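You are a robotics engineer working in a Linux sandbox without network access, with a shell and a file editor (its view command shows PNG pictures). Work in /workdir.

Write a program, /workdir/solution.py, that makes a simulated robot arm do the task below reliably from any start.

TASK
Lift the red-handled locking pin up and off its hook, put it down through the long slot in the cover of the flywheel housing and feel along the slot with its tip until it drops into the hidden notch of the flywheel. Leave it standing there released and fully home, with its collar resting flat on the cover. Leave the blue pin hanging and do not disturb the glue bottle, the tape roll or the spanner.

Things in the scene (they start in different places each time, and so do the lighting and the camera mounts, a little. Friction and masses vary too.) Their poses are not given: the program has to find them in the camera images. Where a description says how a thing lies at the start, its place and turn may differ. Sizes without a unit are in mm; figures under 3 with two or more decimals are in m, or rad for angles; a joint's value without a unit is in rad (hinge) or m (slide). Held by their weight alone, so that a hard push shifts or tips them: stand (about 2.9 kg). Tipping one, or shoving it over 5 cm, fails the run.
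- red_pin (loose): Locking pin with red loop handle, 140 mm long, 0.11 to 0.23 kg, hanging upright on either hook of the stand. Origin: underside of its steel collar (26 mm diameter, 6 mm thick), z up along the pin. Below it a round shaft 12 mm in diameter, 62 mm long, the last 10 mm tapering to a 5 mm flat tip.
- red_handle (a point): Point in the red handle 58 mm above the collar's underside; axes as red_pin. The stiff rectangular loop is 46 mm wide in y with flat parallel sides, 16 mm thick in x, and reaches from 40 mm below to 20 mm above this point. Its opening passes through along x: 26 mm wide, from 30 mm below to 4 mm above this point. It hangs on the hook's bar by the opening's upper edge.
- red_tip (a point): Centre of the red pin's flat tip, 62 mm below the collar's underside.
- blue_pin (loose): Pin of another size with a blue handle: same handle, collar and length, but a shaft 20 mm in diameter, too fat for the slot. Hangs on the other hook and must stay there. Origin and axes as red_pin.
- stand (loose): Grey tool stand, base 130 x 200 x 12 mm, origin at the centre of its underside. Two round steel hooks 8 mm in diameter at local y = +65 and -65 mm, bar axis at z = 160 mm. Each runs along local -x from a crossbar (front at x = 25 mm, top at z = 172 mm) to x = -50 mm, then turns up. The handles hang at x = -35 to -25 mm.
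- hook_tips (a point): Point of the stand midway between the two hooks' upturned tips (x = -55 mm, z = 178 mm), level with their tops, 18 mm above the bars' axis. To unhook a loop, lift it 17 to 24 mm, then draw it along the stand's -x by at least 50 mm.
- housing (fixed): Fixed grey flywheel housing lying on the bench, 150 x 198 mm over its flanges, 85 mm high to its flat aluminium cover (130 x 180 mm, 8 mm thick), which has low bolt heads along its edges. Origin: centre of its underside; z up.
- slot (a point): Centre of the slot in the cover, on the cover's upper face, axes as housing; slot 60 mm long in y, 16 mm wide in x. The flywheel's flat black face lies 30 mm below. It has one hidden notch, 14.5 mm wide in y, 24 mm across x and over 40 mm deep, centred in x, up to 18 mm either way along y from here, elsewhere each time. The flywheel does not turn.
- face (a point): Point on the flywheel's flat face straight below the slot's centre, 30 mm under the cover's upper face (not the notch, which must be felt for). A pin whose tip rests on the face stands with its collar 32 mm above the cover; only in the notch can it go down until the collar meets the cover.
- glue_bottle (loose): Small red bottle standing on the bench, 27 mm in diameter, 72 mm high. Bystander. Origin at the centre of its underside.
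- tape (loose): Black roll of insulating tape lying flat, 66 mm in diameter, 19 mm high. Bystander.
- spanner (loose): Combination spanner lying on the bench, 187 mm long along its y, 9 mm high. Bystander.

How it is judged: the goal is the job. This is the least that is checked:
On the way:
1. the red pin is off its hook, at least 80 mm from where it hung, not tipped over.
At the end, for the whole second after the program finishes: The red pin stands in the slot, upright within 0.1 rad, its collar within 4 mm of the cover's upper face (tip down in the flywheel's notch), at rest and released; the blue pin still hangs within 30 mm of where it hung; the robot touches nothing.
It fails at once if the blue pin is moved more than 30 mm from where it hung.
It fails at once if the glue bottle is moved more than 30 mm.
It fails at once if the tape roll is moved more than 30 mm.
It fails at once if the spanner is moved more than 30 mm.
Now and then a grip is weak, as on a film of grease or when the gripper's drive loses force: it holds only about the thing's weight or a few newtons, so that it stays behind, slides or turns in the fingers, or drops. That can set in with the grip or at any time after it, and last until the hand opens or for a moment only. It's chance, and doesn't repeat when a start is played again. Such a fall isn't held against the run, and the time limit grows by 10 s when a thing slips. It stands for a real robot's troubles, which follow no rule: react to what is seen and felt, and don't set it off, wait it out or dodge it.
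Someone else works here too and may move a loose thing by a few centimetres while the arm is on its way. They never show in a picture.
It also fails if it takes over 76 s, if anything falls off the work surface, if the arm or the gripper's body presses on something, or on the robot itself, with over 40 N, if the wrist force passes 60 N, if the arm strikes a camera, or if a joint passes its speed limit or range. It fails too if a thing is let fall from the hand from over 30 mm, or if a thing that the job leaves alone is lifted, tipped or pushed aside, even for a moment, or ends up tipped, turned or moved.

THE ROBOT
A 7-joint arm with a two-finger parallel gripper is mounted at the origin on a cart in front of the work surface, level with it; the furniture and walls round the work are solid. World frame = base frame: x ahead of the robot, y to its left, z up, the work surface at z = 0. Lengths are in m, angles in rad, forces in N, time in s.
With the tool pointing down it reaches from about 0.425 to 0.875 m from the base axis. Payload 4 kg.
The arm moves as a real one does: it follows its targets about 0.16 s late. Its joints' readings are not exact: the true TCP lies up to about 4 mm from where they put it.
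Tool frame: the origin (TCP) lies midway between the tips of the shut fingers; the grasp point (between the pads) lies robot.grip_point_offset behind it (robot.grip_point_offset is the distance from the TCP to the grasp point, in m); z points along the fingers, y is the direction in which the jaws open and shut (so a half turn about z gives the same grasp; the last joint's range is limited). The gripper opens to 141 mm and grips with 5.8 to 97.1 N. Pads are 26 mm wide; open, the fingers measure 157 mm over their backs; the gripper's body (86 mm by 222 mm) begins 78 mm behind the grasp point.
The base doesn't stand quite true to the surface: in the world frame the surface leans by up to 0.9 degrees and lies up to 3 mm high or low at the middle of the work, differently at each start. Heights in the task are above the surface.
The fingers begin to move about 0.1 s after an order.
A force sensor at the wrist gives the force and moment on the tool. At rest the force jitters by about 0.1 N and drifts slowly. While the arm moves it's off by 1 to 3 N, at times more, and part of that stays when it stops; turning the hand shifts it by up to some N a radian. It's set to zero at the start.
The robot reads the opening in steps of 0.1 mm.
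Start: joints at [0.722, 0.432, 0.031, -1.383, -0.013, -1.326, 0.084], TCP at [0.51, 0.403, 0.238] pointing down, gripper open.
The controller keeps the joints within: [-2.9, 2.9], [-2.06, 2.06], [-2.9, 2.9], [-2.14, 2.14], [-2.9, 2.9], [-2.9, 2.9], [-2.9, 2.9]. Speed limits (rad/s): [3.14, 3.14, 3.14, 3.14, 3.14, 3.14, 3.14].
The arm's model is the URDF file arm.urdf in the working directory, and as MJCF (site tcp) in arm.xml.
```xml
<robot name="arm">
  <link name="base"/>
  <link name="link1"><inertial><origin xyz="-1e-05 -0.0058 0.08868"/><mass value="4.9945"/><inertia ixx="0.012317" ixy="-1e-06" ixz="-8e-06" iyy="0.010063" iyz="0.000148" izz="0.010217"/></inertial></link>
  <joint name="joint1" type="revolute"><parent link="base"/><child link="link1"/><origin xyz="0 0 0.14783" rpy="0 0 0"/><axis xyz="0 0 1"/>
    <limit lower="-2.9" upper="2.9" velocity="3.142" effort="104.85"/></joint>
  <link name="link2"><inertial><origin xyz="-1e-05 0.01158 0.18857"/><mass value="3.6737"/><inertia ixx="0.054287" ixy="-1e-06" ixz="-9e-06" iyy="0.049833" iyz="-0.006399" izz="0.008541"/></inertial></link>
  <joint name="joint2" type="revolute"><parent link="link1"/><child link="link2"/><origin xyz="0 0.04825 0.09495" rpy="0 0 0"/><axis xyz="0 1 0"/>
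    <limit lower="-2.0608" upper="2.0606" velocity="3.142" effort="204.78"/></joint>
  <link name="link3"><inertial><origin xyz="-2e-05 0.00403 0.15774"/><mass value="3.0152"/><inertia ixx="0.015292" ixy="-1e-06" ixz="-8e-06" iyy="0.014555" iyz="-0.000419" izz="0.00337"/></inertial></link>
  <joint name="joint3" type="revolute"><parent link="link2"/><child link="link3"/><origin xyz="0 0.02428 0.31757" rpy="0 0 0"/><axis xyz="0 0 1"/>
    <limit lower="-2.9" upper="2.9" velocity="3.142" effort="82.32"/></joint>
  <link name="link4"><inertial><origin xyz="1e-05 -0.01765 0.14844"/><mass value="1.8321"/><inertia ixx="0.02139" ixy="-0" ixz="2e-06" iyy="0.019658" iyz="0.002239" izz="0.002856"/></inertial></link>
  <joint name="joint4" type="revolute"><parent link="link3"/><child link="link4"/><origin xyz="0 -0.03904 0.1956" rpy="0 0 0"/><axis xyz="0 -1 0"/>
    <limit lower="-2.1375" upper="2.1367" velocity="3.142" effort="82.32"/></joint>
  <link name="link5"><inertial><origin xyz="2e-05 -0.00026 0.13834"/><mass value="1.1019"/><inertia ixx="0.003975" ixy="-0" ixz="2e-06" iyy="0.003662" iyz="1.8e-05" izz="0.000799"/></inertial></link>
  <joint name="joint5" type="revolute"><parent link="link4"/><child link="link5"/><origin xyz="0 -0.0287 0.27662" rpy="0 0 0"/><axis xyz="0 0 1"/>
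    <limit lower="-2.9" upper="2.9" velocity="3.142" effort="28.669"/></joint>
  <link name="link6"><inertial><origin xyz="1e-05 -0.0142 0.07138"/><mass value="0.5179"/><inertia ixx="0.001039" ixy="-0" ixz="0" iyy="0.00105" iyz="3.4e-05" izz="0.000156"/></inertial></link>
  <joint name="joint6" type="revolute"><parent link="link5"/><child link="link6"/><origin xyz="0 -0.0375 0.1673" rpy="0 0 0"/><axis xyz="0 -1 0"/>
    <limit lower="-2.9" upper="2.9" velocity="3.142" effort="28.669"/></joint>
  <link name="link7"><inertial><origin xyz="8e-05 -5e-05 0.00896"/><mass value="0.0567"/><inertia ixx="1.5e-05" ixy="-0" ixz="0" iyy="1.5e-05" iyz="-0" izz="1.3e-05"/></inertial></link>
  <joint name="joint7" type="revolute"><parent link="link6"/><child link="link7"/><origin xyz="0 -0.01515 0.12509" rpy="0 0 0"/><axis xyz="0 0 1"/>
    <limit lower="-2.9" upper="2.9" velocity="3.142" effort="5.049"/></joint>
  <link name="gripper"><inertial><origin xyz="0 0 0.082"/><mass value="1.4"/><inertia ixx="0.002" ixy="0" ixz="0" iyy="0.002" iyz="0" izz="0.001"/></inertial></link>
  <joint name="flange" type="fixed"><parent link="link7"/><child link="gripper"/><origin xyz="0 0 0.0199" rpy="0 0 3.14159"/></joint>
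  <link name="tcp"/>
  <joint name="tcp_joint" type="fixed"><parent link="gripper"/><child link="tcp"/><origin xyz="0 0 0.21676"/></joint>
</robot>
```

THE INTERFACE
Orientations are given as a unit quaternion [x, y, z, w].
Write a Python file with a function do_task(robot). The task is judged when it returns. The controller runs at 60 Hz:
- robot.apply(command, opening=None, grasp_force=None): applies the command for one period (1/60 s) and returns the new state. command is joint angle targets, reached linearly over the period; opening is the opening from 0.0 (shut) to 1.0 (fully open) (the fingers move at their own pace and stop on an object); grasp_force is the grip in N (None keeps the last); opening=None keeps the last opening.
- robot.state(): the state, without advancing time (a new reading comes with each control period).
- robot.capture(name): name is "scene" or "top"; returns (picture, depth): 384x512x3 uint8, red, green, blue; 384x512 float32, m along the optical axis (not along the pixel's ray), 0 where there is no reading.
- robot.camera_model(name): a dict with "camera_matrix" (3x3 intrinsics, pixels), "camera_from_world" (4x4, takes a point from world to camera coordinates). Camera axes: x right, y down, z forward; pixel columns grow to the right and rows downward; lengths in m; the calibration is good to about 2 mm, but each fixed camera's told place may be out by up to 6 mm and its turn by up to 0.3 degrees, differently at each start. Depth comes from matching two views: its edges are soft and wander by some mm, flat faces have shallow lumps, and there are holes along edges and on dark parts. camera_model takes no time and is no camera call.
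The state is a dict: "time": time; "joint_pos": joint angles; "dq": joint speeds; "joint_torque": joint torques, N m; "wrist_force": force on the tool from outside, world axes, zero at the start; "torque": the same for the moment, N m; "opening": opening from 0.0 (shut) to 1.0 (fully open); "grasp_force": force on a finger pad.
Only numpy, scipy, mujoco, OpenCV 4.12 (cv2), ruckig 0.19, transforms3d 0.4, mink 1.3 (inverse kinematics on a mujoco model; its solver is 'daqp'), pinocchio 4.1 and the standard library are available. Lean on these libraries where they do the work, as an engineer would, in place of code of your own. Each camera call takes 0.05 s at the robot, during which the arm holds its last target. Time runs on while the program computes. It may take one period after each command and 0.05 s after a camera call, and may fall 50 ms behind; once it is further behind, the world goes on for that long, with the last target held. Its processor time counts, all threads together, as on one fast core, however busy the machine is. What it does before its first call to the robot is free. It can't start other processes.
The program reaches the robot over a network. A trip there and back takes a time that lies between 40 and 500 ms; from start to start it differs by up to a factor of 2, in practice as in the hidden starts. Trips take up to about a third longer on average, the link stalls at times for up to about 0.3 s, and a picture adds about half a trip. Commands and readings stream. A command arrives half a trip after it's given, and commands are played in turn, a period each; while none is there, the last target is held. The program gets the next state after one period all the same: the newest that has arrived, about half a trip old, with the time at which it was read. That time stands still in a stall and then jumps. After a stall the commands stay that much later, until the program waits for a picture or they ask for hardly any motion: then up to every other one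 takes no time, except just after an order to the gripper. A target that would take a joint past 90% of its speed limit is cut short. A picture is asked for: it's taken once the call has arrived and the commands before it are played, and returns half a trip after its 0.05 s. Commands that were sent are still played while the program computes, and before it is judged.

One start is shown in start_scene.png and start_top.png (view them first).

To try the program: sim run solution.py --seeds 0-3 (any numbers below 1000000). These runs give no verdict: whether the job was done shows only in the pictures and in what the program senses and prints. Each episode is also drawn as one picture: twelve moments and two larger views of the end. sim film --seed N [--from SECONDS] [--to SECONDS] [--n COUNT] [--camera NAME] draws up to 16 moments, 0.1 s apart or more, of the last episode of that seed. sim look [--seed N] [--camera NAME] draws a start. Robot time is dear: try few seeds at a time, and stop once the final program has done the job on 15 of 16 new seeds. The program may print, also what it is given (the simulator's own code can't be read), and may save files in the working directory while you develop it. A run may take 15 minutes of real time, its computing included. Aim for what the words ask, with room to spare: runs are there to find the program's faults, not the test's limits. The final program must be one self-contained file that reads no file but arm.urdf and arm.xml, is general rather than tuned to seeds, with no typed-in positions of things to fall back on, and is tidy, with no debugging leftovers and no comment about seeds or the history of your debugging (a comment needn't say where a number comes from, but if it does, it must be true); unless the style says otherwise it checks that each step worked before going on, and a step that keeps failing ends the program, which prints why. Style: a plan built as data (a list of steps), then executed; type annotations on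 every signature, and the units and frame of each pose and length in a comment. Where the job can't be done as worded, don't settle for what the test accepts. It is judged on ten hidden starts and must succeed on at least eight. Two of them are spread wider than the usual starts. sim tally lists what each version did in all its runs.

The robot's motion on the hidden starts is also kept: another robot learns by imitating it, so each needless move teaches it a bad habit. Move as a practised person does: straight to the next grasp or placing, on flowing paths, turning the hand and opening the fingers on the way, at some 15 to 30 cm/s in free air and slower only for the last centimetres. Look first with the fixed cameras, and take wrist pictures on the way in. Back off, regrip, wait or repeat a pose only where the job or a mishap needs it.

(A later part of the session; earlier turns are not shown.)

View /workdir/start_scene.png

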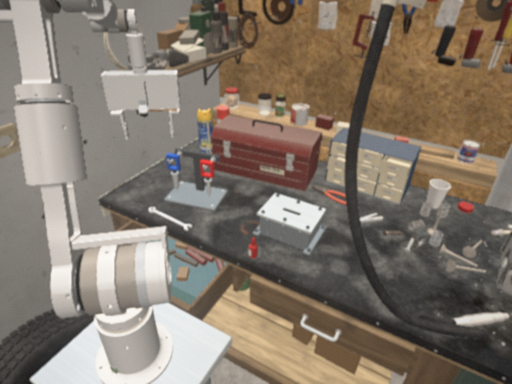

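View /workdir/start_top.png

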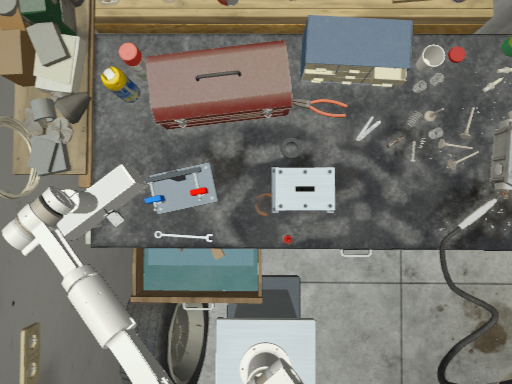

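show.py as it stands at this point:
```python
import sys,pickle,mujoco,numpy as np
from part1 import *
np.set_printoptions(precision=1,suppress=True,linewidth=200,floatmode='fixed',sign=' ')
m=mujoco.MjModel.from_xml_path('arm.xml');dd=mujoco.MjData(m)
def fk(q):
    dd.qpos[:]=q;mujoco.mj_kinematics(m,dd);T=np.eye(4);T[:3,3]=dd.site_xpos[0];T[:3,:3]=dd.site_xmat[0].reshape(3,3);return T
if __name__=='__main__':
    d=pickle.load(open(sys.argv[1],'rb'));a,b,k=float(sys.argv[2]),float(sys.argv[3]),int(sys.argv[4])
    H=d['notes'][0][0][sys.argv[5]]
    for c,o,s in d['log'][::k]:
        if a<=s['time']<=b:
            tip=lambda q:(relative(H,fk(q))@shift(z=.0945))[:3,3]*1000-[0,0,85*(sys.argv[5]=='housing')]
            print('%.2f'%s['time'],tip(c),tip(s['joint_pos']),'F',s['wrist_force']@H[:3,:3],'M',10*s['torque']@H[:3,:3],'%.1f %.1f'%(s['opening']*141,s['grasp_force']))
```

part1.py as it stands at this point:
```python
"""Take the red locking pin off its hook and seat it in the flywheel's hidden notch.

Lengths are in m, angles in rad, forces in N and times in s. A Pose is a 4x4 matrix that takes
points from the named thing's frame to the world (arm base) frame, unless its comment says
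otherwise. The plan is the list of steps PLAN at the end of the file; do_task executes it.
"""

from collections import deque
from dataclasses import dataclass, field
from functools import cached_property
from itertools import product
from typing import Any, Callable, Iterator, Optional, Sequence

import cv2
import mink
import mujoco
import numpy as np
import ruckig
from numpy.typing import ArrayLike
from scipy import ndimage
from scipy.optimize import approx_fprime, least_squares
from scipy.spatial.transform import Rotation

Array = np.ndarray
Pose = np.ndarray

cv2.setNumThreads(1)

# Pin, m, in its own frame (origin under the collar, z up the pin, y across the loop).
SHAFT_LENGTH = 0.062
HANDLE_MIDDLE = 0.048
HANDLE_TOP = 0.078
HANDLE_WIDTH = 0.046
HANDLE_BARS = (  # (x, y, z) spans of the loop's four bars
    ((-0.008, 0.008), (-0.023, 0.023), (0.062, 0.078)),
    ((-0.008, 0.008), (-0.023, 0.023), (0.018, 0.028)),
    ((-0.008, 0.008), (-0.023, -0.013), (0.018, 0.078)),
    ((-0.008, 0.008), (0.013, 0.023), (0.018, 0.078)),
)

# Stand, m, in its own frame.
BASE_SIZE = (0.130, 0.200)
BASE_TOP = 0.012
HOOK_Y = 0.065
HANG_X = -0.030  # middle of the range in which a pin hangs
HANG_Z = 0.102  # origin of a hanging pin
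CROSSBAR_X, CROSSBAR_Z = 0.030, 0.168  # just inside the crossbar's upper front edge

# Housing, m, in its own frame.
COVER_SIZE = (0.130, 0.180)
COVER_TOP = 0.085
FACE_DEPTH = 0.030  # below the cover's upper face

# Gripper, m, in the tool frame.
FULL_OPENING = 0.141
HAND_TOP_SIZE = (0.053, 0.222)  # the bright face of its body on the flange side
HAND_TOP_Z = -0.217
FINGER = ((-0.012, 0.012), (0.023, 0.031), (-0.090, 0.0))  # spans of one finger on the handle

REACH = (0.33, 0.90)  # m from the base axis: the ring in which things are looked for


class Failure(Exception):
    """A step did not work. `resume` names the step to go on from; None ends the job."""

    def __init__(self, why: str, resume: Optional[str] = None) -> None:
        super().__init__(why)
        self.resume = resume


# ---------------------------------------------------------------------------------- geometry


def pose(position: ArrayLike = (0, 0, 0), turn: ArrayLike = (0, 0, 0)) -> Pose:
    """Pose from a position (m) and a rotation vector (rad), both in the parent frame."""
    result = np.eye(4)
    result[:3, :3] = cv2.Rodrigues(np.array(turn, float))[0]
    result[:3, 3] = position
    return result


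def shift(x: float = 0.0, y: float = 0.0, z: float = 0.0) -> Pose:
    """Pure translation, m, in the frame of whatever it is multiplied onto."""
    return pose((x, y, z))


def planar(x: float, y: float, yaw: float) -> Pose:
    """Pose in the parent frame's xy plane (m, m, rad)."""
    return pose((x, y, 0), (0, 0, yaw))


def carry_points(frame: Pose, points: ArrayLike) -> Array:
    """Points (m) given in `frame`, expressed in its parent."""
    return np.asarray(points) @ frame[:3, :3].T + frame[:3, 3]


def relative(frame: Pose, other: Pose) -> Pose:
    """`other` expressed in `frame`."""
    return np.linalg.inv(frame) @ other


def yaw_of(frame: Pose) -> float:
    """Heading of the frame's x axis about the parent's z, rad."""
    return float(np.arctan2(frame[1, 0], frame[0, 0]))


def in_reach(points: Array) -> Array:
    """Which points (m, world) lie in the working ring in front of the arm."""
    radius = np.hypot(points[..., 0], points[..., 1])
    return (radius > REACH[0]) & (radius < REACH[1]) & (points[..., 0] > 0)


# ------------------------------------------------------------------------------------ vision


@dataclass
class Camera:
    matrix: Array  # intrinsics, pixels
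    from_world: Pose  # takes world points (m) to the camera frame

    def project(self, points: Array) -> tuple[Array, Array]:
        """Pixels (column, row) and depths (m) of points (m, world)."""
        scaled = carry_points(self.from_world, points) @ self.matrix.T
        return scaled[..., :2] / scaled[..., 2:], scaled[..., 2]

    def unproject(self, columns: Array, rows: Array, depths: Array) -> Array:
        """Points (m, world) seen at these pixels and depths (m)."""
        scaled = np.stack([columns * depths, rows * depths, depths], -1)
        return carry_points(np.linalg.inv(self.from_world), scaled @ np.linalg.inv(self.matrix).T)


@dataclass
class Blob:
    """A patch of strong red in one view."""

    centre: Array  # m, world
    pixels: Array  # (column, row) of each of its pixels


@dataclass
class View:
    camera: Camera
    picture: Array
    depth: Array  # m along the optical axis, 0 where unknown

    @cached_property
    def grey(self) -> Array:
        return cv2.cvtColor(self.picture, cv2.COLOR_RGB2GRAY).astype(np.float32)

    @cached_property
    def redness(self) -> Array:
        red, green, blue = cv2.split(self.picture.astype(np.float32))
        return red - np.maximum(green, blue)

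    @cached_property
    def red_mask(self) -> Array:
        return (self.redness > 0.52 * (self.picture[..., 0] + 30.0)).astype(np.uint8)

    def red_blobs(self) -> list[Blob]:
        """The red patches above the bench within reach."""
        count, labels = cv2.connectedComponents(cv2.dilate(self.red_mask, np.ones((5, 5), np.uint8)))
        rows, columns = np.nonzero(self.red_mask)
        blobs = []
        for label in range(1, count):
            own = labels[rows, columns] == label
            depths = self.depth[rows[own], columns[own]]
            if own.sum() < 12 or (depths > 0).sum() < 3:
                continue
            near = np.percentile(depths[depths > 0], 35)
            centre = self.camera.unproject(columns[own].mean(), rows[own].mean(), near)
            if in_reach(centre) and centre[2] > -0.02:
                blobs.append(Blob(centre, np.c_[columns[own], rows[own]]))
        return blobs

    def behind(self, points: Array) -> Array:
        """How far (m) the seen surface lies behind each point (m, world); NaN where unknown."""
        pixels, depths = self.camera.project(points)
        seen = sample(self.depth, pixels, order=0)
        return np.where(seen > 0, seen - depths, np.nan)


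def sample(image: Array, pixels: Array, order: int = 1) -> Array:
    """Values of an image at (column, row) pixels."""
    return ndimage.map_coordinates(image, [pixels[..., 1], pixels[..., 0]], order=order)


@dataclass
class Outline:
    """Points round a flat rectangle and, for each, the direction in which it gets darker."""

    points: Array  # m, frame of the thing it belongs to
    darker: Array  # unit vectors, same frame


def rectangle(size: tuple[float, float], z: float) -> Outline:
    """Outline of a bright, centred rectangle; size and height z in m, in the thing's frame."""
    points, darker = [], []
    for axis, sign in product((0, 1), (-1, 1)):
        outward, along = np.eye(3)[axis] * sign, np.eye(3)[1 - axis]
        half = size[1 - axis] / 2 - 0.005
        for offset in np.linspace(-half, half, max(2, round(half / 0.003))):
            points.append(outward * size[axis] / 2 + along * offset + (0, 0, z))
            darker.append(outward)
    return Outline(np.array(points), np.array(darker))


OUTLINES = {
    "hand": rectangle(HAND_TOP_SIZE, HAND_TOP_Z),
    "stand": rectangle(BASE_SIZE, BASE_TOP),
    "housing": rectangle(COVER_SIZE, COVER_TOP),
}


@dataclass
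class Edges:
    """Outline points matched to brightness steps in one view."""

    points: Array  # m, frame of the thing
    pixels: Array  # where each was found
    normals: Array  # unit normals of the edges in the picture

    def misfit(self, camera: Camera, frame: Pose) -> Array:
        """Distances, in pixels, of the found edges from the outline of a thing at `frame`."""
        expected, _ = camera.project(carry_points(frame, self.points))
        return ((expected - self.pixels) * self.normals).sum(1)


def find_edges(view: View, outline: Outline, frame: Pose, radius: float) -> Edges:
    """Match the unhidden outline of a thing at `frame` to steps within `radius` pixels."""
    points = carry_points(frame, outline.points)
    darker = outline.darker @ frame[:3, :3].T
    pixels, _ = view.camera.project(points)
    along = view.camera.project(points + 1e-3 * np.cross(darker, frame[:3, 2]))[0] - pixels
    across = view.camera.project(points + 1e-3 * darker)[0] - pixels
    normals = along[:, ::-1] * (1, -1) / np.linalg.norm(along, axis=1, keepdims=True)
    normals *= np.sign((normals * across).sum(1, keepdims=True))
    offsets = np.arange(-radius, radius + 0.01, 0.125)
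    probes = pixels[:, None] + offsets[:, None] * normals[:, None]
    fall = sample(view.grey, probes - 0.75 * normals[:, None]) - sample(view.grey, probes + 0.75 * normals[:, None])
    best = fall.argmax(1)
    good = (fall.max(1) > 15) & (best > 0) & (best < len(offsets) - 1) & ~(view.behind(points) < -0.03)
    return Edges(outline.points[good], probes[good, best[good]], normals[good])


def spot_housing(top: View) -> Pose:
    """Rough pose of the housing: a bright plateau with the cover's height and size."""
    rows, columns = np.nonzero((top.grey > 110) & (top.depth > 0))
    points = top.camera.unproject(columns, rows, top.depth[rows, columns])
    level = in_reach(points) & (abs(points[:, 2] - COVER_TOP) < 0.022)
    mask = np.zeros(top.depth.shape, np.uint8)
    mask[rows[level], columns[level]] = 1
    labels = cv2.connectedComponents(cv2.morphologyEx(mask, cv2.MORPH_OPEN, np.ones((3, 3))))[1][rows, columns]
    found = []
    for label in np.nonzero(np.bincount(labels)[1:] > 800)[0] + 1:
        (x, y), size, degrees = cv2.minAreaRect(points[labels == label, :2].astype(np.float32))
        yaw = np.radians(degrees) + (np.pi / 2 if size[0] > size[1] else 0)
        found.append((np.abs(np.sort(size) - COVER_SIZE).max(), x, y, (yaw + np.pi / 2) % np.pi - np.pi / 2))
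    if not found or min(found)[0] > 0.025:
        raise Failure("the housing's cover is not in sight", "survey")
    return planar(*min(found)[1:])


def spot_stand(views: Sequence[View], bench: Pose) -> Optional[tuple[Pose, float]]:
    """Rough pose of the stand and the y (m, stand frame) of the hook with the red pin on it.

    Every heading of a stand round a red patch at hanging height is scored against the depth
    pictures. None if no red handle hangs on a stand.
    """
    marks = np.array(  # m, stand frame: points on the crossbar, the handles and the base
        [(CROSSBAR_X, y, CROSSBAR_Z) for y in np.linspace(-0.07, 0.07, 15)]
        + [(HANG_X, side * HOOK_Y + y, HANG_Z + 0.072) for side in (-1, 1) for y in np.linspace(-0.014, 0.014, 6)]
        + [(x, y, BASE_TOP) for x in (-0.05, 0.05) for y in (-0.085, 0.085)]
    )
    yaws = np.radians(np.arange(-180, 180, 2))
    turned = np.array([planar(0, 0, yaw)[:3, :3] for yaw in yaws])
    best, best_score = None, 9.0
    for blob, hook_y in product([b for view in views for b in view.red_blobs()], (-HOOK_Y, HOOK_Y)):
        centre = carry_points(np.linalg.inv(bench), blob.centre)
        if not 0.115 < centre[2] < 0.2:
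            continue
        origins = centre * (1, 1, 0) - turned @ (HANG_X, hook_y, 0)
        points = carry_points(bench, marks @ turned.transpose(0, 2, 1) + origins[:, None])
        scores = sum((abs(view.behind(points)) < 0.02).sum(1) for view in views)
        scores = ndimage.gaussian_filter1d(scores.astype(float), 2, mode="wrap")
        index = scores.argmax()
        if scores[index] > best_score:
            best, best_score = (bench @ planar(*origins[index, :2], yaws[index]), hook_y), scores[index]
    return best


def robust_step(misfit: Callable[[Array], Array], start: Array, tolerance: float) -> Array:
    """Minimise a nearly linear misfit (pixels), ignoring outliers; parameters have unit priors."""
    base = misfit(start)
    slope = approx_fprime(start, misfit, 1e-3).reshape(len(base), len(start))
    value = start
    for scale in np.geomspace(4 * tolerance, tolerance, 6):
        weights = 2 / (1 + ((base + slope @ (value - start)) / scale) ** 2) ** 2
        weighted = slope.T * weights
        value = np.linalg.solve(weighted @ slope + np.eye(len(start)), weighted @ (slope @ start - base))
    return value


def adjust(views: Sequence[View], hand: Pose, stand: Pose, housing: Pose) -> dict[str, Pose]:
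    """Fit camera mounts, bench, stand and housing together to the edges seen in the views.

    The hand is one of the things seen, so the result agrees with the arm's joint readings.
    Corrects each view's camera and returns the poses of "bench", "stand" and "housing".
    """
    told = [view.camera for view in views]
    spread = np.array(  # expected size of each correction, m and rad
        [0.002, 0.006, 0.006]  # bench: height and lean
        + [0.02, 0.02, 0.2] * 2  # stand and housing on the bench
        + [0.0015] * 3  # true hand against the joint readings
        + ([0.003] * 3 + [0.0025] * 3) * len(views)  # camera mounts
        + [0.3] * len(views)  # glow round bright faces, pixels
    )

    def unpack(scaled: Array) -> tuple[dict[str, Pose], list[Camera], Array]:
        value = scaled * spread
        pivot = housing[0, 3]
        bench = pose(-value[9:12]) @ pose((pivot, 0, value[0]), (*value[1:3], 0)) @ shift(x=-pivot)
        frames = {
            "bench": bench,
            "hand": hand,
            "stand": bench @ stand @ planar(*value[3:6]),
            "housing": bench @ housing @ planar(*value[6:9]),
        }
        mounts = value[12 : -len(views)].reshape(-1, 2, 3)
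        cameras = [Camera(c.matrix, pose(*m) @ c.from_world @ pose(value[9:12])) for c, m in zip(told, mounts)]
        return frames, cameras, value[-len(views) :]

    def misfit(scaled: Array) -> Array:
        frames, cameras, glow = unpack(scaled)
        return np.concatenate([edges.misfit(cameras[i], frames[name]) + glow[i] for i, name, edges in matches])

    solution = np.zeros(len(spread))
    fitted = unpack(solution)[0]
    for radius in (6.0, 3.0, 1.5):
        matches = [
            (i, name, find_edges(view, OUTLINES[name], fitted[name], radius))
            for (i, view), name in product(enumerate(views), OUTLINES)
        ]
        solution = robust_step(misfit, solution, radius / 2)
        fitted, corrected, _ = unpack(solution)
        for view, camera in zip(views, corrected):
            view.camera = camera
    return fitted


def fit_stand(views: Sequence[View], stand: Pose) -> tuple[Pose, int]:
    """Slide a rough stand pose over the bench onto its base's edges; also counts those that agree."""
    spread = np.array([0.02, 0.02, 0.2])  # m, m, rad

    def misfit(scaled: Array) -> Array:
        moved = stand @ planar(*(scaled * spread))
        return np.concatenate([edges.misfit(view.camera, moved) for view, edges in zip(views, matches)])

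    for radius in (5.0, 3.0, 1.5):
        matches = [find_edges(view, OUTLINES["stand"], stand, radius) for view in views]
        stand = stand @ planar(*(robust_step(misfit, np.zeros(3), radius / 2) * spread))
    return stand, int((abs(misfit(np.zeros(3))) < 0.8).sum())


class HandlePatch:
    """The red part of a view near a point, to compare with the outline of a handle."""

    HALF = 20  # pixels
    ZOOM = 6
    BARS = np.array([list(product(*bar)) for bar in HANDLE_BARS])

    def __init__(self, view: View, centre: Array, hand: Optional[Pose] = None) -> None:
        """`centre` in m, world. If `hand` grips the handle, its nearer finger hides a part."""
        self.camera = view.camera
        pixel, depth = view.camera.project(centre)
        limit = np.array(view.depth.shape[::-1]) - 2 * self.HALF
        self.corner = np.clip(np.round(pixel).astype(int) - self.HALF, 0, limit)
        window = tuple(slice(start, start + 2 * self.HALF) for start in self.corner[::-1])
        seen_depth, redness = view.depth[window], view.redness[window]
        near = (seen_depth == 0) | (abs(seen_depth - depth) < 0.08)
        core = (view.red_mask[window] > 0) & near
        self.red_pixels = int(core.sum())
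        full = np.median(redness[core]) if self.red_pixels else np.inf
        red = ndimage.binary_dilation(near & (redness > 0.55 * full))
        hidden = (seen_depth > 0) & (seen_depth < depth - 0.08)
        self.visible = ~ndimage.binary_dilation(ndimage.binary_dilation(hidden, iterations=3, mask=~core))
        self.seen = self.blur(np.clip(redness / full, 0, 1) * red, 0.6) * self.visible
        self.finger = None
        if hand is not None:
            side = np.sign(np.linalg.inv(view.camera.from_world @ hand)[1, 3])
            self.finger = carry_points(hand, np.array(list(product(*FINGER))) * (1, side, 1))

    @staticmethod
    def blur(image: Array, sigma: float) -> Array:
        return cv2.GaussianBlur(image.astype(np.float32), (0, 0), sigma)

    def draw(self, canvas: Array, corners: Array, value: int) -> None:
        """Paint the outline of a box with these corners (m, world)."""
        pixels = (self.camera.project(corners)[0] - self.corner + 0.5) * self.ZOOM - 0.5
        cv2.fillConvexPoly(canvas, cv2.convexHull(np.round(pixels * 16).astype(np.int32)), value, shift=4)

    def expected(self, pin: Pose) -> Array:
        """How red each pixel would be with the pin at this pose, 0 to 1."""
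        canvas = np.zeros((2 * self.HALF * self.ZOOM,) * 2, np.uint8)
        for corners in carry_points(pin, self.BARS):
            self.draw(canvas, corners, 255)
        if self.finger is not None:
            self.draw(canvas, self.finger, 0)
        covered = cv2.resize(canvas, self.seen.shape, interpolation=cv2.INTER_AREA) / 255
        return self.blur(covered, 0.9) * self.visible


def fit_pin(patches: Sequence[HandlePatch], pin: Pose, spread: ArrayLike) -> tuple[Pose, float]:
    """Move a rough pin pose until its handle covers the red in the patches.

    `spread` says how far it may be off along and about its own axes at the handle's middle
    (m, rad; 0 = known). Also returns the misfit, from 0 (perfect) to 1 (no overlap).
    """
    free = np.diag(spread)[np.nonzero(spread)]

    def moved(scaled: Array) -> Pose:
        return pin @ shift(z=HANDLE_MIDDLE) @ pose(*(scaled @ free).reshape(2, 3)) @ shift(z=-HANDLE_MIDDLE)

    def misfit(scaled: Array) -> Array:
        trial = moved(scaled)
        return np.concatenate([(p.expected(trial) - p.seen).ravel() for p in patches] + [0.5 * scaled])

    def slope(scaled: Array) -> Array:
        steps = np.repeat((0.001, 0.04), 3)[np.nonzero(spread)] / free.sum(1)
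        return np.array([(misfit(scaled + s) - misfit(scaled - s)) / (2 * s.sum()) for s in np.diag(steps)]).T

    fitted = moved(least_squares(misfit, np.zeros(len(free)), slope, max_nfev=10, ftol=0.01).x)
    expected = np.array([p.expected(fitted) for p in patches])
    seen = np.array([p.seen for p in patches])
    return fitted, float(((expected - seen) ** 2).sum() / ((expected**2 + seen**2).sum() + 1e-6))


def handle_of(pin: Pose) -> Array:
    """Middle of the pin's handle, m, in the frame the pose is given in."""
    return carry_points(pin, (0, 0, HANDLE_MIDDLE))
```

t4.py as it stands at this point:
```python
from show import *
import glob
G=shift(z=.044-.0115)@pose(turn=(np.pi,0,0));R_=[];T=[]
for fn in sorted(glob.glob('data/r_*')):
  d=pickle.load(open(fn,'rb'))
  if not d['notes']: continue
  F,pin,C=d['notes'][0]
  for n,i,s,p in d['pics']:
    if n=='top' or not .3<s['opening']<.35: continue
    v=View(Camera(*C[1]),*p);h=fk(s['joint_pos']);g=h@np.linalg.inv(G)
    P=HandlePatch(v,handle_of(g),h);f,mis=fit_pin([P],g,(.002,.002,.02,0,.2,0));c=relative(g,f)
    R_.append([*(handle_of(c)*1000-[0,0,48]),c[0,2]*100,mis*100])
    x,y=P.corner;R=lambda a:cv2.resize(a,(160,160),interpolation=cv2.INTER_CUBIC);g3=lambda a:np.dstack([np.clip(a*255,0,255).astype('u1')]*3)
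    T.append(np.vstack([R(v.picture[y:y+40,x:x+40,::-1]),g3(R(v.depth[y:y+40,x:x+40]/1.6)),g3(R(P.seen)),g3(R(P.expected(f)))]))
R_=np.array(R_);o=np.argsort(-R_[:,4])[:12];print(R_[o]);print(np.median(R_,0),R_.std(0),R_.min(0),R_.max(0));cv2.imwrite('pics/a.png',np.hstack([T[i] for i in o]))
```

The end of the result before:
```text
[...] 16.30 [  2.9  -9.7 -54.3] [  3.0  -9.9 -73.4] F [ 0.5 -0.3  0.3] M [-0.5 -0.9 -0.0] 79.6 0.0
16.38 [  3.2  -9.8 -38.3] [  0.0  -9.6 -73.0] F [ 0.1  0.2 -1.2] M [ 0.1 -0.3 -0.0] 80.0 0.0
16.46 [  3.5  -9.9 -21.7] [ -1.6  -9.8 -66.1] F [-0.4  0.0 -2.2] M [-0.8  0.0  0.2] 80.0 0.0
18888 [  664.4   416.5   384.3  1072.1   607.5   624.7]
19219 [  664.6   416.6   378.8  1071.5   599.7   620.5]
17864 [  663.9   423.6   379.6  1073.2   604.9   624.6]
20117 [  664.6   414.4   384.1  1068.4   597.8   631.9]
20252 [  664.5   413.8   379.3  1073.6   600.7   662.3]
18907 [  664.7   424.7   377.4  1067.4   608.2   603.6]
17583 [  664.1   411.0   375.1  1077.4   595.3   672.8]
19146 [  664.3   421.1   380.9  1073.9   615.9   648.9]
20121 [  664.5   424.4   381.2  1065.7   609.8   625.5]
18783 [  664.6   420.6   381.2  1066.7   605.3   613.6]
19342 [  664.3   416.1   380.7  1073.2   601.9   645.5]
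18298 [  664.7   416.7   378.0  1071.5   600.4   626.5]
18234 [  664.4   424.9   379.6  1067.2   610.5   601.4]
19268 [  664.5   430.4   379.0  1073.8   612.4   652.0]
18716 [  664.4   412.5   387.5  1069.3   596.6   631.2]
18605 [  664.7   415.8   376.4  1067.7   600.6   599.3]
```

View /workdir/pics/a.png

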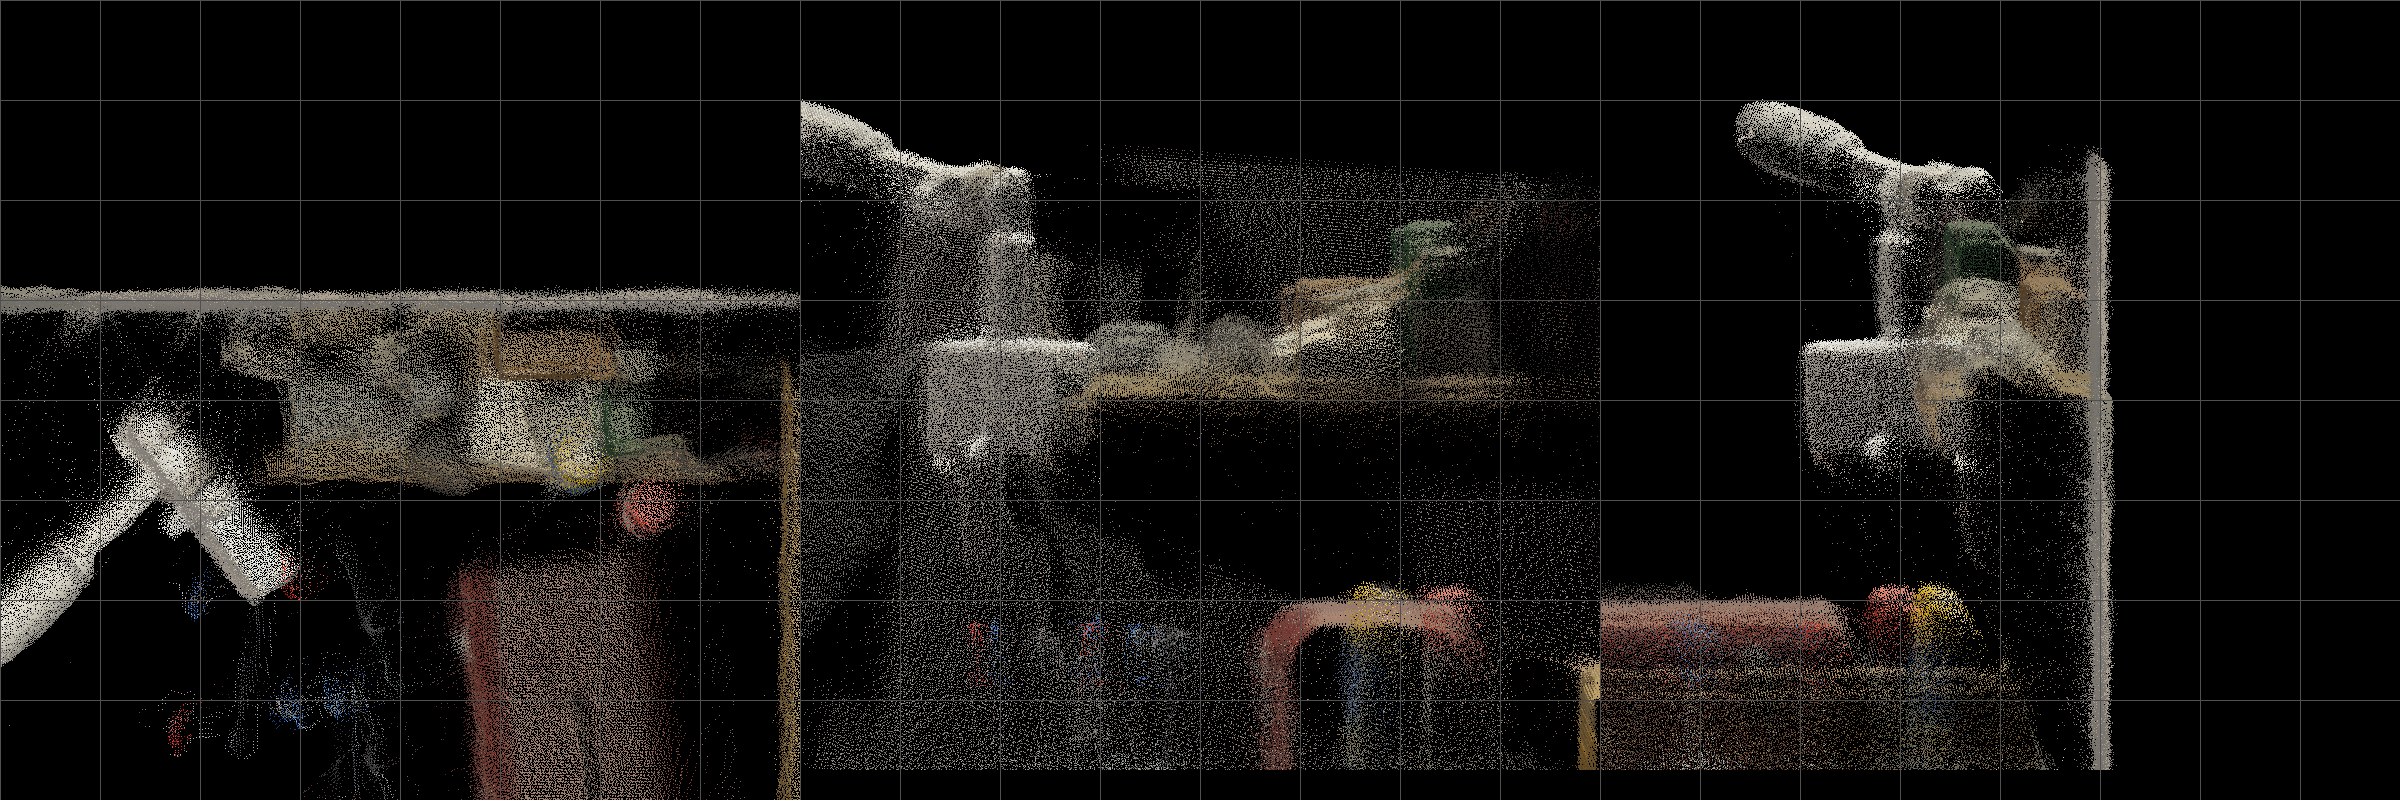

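```bash
cd /workdir; python - <<'E'
s=open('part1.py').read()
a=s.index('HANDLE_BARS = (');b=s.index('\n# Stand, m')
s=s[:a]+'''LOOP = ((-0.008, 0.008), (-0.023, 0.023), (0.018, 0.078))  # x, y and z spans of the handle
LOOP_OPENING = ((-0.008, 0.008), (-0.013, 0.013), (0.028, 0.062))
'''+s[b:]
s=s.replace("CROSSBAR_X, CROSSBAR_Z =","HOOK_END = ((-0.058, -0.048), (-0.004, 0.004), (0.157, 0.178))  # spans, with y from the hook's axis\nCROSSBAR_X, CROSSBAR_Z =")
s=s.replace('''def in_reach(''','''def corners(spans: ArrayLike) -> Array:
    """The eight corners of a box with these x, y and z spans (m, any one frame)."""
    return np.array(list(product(*spans)))


def box_face(spans: ArrayLike, axis: int, end: int) -> Array:
    """Corners, in order, of a box's lower (0) or upper (1) face along an axis; m, the box's frame."""
    return np.take(corners(spans).reshape(2, 2, 2, 3), end, axis).reshape(4, 3)[[0, 1, 3, 2]]


def in_reach(''')
a=s.index('class HandlePatch');b=s.index('def fit_pin')
s=s[:a]+'''class HandlePatch:
    """The red part of a view near a point, to compare with a drawing of the handle."""

    HALF = 20  # pixels
    ZOOM = 5
    INSIDE = np.array([[box_face(LOOP_OPENING, axis, end) for end in (0, 1)] for axis in range(3)])
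    OUTSIDE = np.array([[box_face(LOOP, axis, end) for end in (0, 1)] for axis in range(3)])

    def __init__(self, view: View, centre: Array, screen: Optional[Array] = None) -> None:
        """`screen` holds the corners of a box in front of the handle. It and `centre`: m, world."""
        self.camera, self.screen = view.camera, screen
        pixel, depth = view.camera.project(centre)
        limit = np.array(view.depth.shape[::-1]) - 2 * self.HALF
        self.corner = np.clip(np.round(pixel).astype(int) - self.HALF, 0, limit)
        window = tuple(slice(start, start + 2 * self.HALF) for start in self.corner[::-1])
        seen_depth, redness = view.depth[window], view.redness[window]
        near = (seen_depth == 0) | (abs(seen_depth - depth) < 0.08)
        core = (view.red_mask[window] > 0) & near
        self.red_pixels = int(core.sum())
        full = np.median(redness[core]) if self.red_pixels else np.inf
        red = ndimage.binary_dilation(core, iterations=4, mask=near & (redness > 0.5 * full))
        hidden = (seen_depth > 0) & (seen_depth < depth - 0.08)
        self.visible = ~ndimage.binary_dilation(ndimage.binary_dilation(hidden, iterations=3, mask=~core))
        self.seen = self.blur(np.maximum(redness / full, 0) * ndimage.binary_dilation(red), 0.6) * self.visible

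    @staticmethod
    def blur(image: Array, sigma: float) -> Array:
        return cv2.GaussianBlur(image.astype(np.float32), (0, 0), sigma)

    def on_canvas(self, points: Array) -> Array:
        """Points (m, world) in sixteenths of a pixel of the enlarged patch."""
        pixels = (self.camera.project(points)[0] - self.corner + 0.5) * self.ZOOM - 0.5
        return np.round(pixels * 16).astype(np.int32)

    def expected(self, pin: Pose) -> Array:
        """How red each pixel would be with the pin at this pose; each side gets its best shade."""
        eye = carry_points(np.linalg.inv(pin), self.camera.position)
        inside, outside = (self.on_canvas(carry_points(pin, faces)) for faces in (self.INSIDE, self.OUTSIDE))
        facing = (eye > (0, 0, HANDLE_MIDDLE)).astype(int)
        paints = (255 * np.eye(3)).tolist()
        canvas = np.zeros((2 * self.HALF * self.ZOOM,) * 2 + (3,), np.uint8)
        for axis in (1, 2):
            cv2.fillConvexPoly(canvas, inside[axis, 1 - facing[axis]], paints[axis], shift=4)
        for axis in (1, 2):
            cv2.fillConvexPoly(canvas, outside[axis, facing[axis]], paints[axis], shift=4)
        cv2.fillPoly(canvas, [outside[0, facing[0]], inside[0, facing[0]]], paints[0], shift=4)
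        if self.screen is not None:
            cv2.fillConvexPoly(canvas, cv2.convexHull(self.on_canvas(self.screen)), (0, 0, 0), shift=4)
        sides = self.blur(cv2.resize(canvas, self.seen.shape, interpolation=cv2.INTER_AREA) / 255, 1.0)
        sides = sides[self.visible]
        shades = np.linalg.solve(sides.T @ sides + 2 * np.eye(3), sides.T @ self.seen[self.visible] + 2)
        drawing = np.zeros(self.seen.shape)
        drawing[self.visible] = sides @ np.clip(shades, 0.55, 1.6)
        return drawing


def nearer_finger(hand: Pose, camera: Camera) -> Array:
    """Corners (m, world) of the finger that stands between the camera and a gripped handle."""
    side = np.sign(carry_points(np.linalg.inv(hand), camera.position)[1])
    return carry_points(hand, corners(FINGER) * (1, side, 1))


'''+s[b:]
s=s.replace('''    def project(self''','''    @cached_property
    def position(self) -> Array:
        """Where the camera is, m, world."""
        return np.linalg.inv(self.from_world)[:3, 3]

    def project(self''')
open('part1.py','w').write(s)
E
cat > t4.py <<'E'
from show import *
import glob,part1,time
G=shift(z=.044-.0115)@pose(turn=(np.pi,0,0));S=[];H=[]
for fn in sorted(glob.glob('data/r_*')):
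  try:d=pickle.load(open(fn,'rb'))
  except Exception: continue
  if not d['notes']: continue
  F,pin,C=d['notes'][0]
  w=[(s['time'],s['grasp_force']) for c,o,s in d['log'] if o==0 and abs(s['opening']*141-46)<.3 and s['grasp_force']<45]
  V=[View(Camera(*C[k]),*d['pics'][k][3]) for k in(0,1)];hy=.065*np.sign(relative(F['stand'],pin)[1,3])
  g=pose(carry_points(F['stand'],(HANG_X,hy,HANG_Z)),(0,0,yaw_of(F['stand'])));sc=carry_points(F['stand']@shift(y=hy),corners(HOOK_END))
  P=[HandlePatch(v,handle_of(g),sc) for v in V];f,m_=fit_pin(P,g,(.006,.003,.0005,0,0,0));f2,m2=fit_pin(P[1:],f,(.008,.008,.002,0,0,0))
  print(fn,relative(F['stand'],f)[:3,3]*1000,round(m_,2),relative(f,f2)[:3,3]*1000,round(m2,2),len(w),w[1:2],w[-1:] if len(w)>3 else '')
  for n,i,s,p in d['pics']:
    if n=='top' or not .3<s['opening']<.35 or fn[7:13] in('784816','140214','262991'): continue
    S.append((View(Camera(*C[1]),*p),fk(s['joint_pos'])))
for part1.FINGER in [((-a,a),(.023,b),(-.09,c)) for a,b,c in((.012,.031,0),(.014,.031,0),(.016,.031,0),(.014,.031,.004),(.014,.036,0),(.013,.031,0))]:
  R_=[];T=[];t=time.process_time()
  for v,h in S:
    g=h@np.linalg.inv(G)
    P=HandlePatch(v,handle_of(g),nearer_finger(h,v.camera));f,mis=fit_pin([P],g,(.002,.002,.02,0,.2,0));c=relative(g,f)
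    R_.append([*(handle_of(c)*1000-[0,0,48]),c[0,2]*100,mis*100])
    x,y=P.corner;R=lambda a:cv2.resize(a,(160,160),interpolation=cv2.INTER_CUBIC);g3=lambda a:np.dstack([np.clip(a*180,0,255).astype('u1')]*3)
    T.append(np.vstack([R(v.picture[y:y+40,x:x+40,::-1]),g3(R(P.seen)),g3(R(P.expected(f)))]))
  R_=np.array(R_);o=np.argsort(-R_[:,4])[:12];print(part1.FINGER,np.mean(R_,0),R_.std(0),R_.min(0),R_.max(0),(time.process_time()-t)/len(S))
cv2.imwrite('pics/a.png',np.hstack([T[i] for i in o]))
E
python t4.py
```

View /workdir/pics/a.png

View /workdir/pics/film_31_7.png

```text
data/r_019795.pkl [-27.9 -64.6 102.7] 0.03 [ 1.4  1.4 -0.2] 0.03 0 [] 
data/r_102832.pkl [-28.2 -65.1 102.5] 0.02 [ 2.9  0.4 -0.6] 0.02 0 [] 
data/r_140214.pkl [-32.7  64.2 102.4] 0.03 [ 1.1  0.4  0.0] 0.03 1 [] 
data/r_203258.pkl [-30.3 -65.1 101.8] 0.03 [-0.4 -0.3  0.0] 0.03 0 [] 
data/r_262032.pkl [-29.4 -66.8 102.3] 0.02 [ 5.0  2.7 -2.6] 0.02 0 [] 
data/r_262991.pkl [-30.0 -65.0 102.0] 0.05 [ 1.1  5.9 -1.3] 0.07 440 [(4.5417, 34.20454144477844)] [(12.3833, 30.338779985904694)]
data/r_412144.pkl [-29.6 -67.2 102.4] 0.02 [ 0.8  0.0  0.3] 0.01 1 [] 
data/r_476225.pkl [-28.9 -67.9 102.8] 0.02 [ 1.9 -0.4  0.6] 0.01 0 [] 
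data/r_695048.pkl [-31.0  64.4 102.4] 0.02 [ 0.3 -0.1  0.0] 0.03 0 [] 
data/r_784816.pkl [-28.3  66.0 102.5] 0.03 [ 0.9  1.6 -0.1] 0.03 252 [(4.325, 25.425475537776947)] [(8.7417, 25.420633256435394)]
data/r_874658.pkl [-29.3  63.4 102.5] 0.03 [ 6.8  1.2 -1.1] 0.02 0 [] 
data/r_882622.pkl [-30.5 -66.8 102.1] 0.02 [ 2.6  2.4 -1.8] 0.02 1 [] 
data/r_907193.pkl [-25.8  65.5 102.4] 0.02 [ 0.5  0.0  0.2] 0.02 0 [] 
((-0.012, 0.012), (0.023, 0.031), (-0.09, 0)) [ 0.4 -0.1 -2.4 -0.1  4.0] [ 0.8  1.0  1.9  3.7  2.5] [ -0.9  -1.7  -5.6 -12.3   0.9] [  2.5   2.5   1.8   6.7  10.3] 0.028807332933333343
((-0.014, 0.014), (0.023, 0.031), (-0.09, 0)) [ 0.6 -0.1 -2.5 -0.3  3.8] [ 0.7  1.1  2.0  3.6  2.4] [ -0.8  -2.1  -5.9 -11.3   0.9] [  2.4   2.5   1.6   5.9  10.2] 0.028944066633333345
((-0.016, 0.016), (0.023, 0.031), (-0.09, 0)) [ 0.5 -0.2 -2.4 -0.4  3.8] [ 0.8  1.1  2.2  3.5  2.6] [-1.1 -2.1 -6.7 -9.2  0.9] [  2.3   2.4   2.3   6.1  10.2] 0.02975222259999999
((-0.014, 0.014), (0.023, 0.031), (-0.09, 0.004)) [ 0.5 -0.3 -2.4  0.1  3.5] [ 0.8  1.1  2.1  4.0  2.2] [ -1.2  -1.8  -6.9 -11.3   0.9] [  1.8   2.5   2.3   7.3  10.0] 0.03151582903333334
((-0.014, 0.014), (0.023, 0.036), (-0.09, 0)) [ 0.4 -0.3 -2.3 -0.6  3.6] [ 0.8  1.1  1.9  3.7  2.3] [ -0.8  -2.1  -5.9 -11.3   0.9] [  2.4   2.5   1.8   5.9  10.0] 0.03115875310000001
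((-0.013, 0.013), (0.023, 0.031), (-0.09, 0)) [ 0.5 -0.1 -2.4 -0.1  3.8] [ 0.8  1.0  2.0  3.9  2.4] [ -0.9  -1.8  -6.0 -12.1   0.9] [  2.2   2.5   1.9   6.0  10.1] 0.02981438323333331
```

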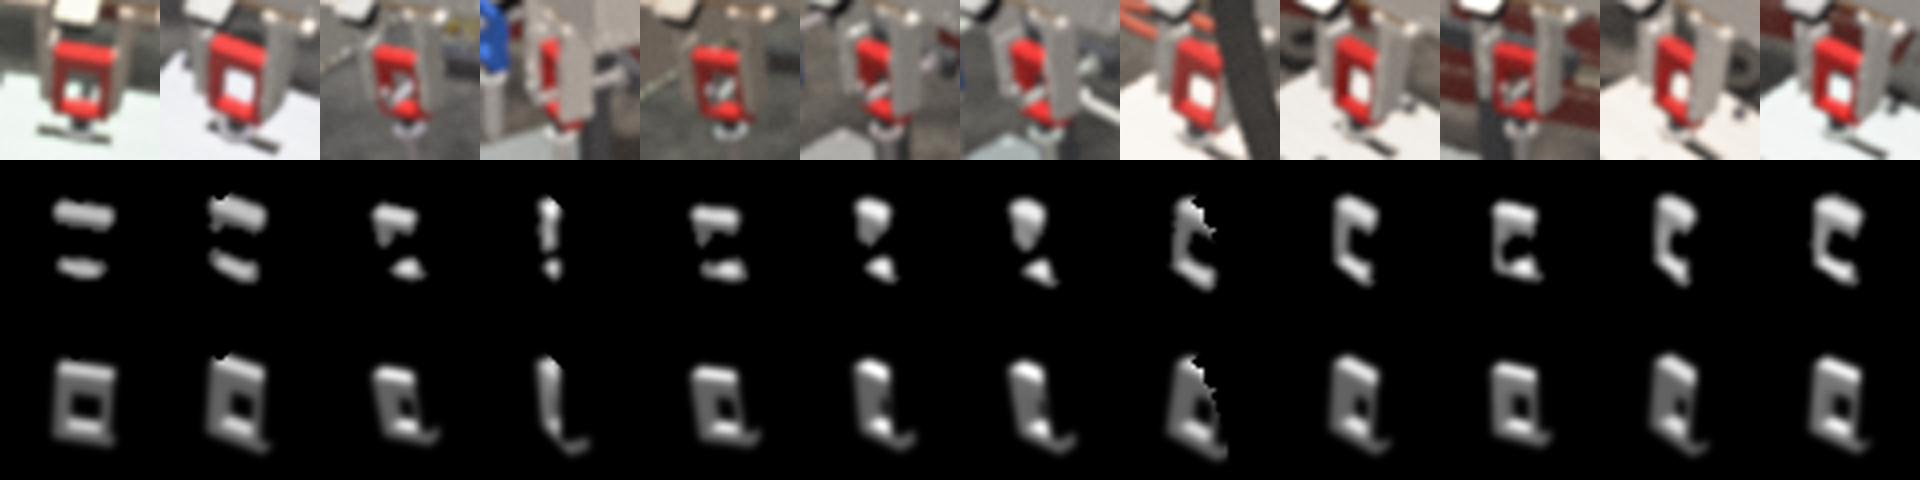

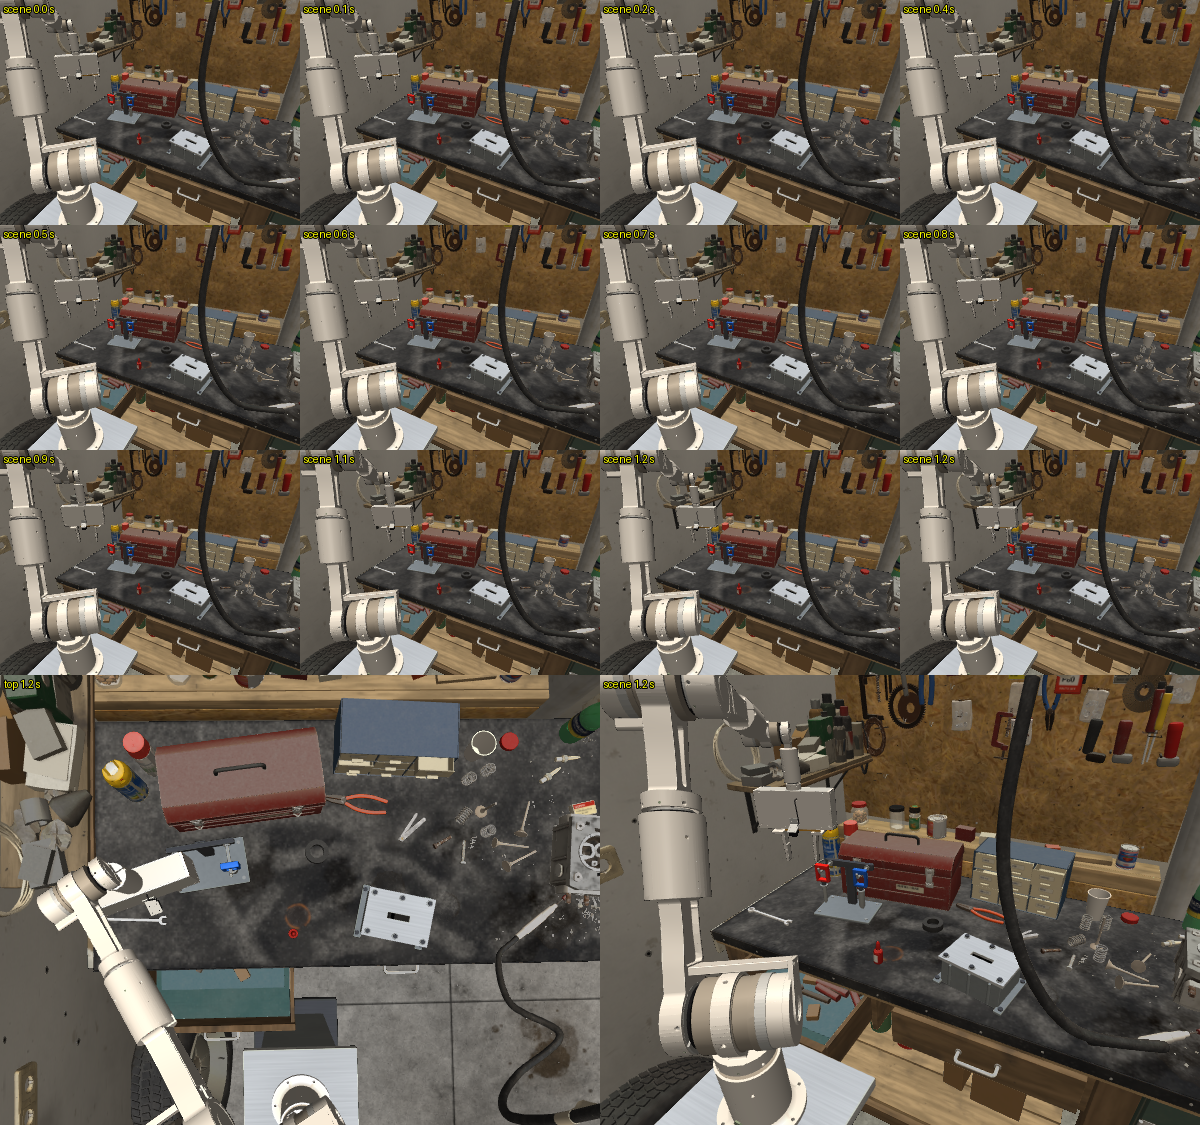

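```bash
cd /workdir; cat > t6.py <<'E'
from show import *
import glob
can=np.zeros((3,800,600,3),'u1')
for f in sorted(glob.glob('data/g_*')):
    d=pickle.load(open(f,'rb'));V=[]
    for n,col in(('top',(0,255,0)),('scene',(0,0,255))):
        c=Camera(d[n+'_m']['camera_matrix'],d[n+'_m']['camera_from_world']);im,z=d[n][0];V.append(View(c,im,z))
        ok=(cv2.erode(z,np.ones((3,3)))>0)&(cv2.dilate(z,np.ones((3,3)))-cv2.erode(z,np.ones((3,3)))<.03)
        v,u=np.nonzero(ok);P=c.unproject(u,v,z[v,u]);fk(d['state']['joint_pos']);b=dd.body('link5');L=(P-b.xpos)@b.xmat.reshape(3,3)
        L=L[(abs(L[:,:2])<.149).all(1)&(L[:,2]>-.149)&(L[:,2]<.249)];I=((L+.15)*2000).astype(int)
        for j,(a,b) in enumerate(((0,2),(1,2),(0,1))): can[j][I[:,b],I[:,a]]=col
    s,hy=spot_stand(V,np.eye(4));h=spot_housing(V[0]);print(s[:2,3]*1000,round(np.degrees(yaw_of(s))),'red',carry_points(s,(-.03,hy,0))[:2]*1000,'left',carry_points(s,(-.03,.065,0))[:2]*1000,h[:2,3]*1000,round(np.degrees(yaw_of(h))))
can[:,::100]=80;can[:,:,::100]=80
cv2.imwrite('pics/a.png',np.hstack(list(can)))
E
python t6.py
```

View /workdir/pics/a.png

```text
[ 514.2  227.5] -6 red [ 477.6  166.0] left [ 491.2  295.3] [ 565.8 -212.8] 4
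[ 618.2  128.8] 4 red [ 592.8   61.9] left [ 583.8  191.5] [ 551.8 -166.8] -16
[ 636.4  269.8] 20 red [ 586.0  320.6] left [ 586.0  320.6] [572.3 -60.6] 21
[ 645.1  135.7] 12 red [ 629.3   65.9] left [ 602.2  193.0] [ 567.4 -305.6] -25
[ 541.6  197.2] 8 red [ 502.9  257.4] left [ 502.9  257.4] [ 488.5 -138.3] -11
[ 521.8  211.9] 0 red [ 491.8  276.9] left [ 491.8  276.9] [ 585.9 -114.9] -20
[ 663.2  235.2] 10 red [ 622.4  294.0] left [ 622.4  294.0] [ 513.0 -271.3] -12
[ 593.7  203.6] 6 red [ 557.1  265.1] left [ 557.1  265.1] [ 496.1 -154.1] -7
[ 609.7  155.4] 18 red [ 601.3   84.3] left [ 561.1  207.9] [ 509.0 -359.6] 16
[ 534.9   99.5] -32 red [ 475.0   60.2] left [ 543.9  170.5] [ 497.3 -130.7] -21
[ 493.7  237.0] 14 red [ 448.8  292.8] left [ 448.8  292.8] [ 520.5 -115.2] 13
[ 605.8  201.2] 32 red [ 614.8  130.1] left [ 545.9  240.4] [ 502.3 -349.9] -16
[ 495.2  279.0] -34 red [ 434.0  241.9] left [ 506.7  349.7] [ 629.2 -252.6] -15
[ 543.0   98.9] 20 red [ 537.1   27.5] left [ 492.6  149.7] [ 537.0 -179.7] 17
[ 627.6  125.6] -14 red [ 582.7   69.8] left [ 614.2  195.9] [544.5 -89.1] -20
[ 481.6  279.6] -6 red [ 445.0  218.1] left [ 458.6  347.3] [ 577.3 -122.5] -11
```

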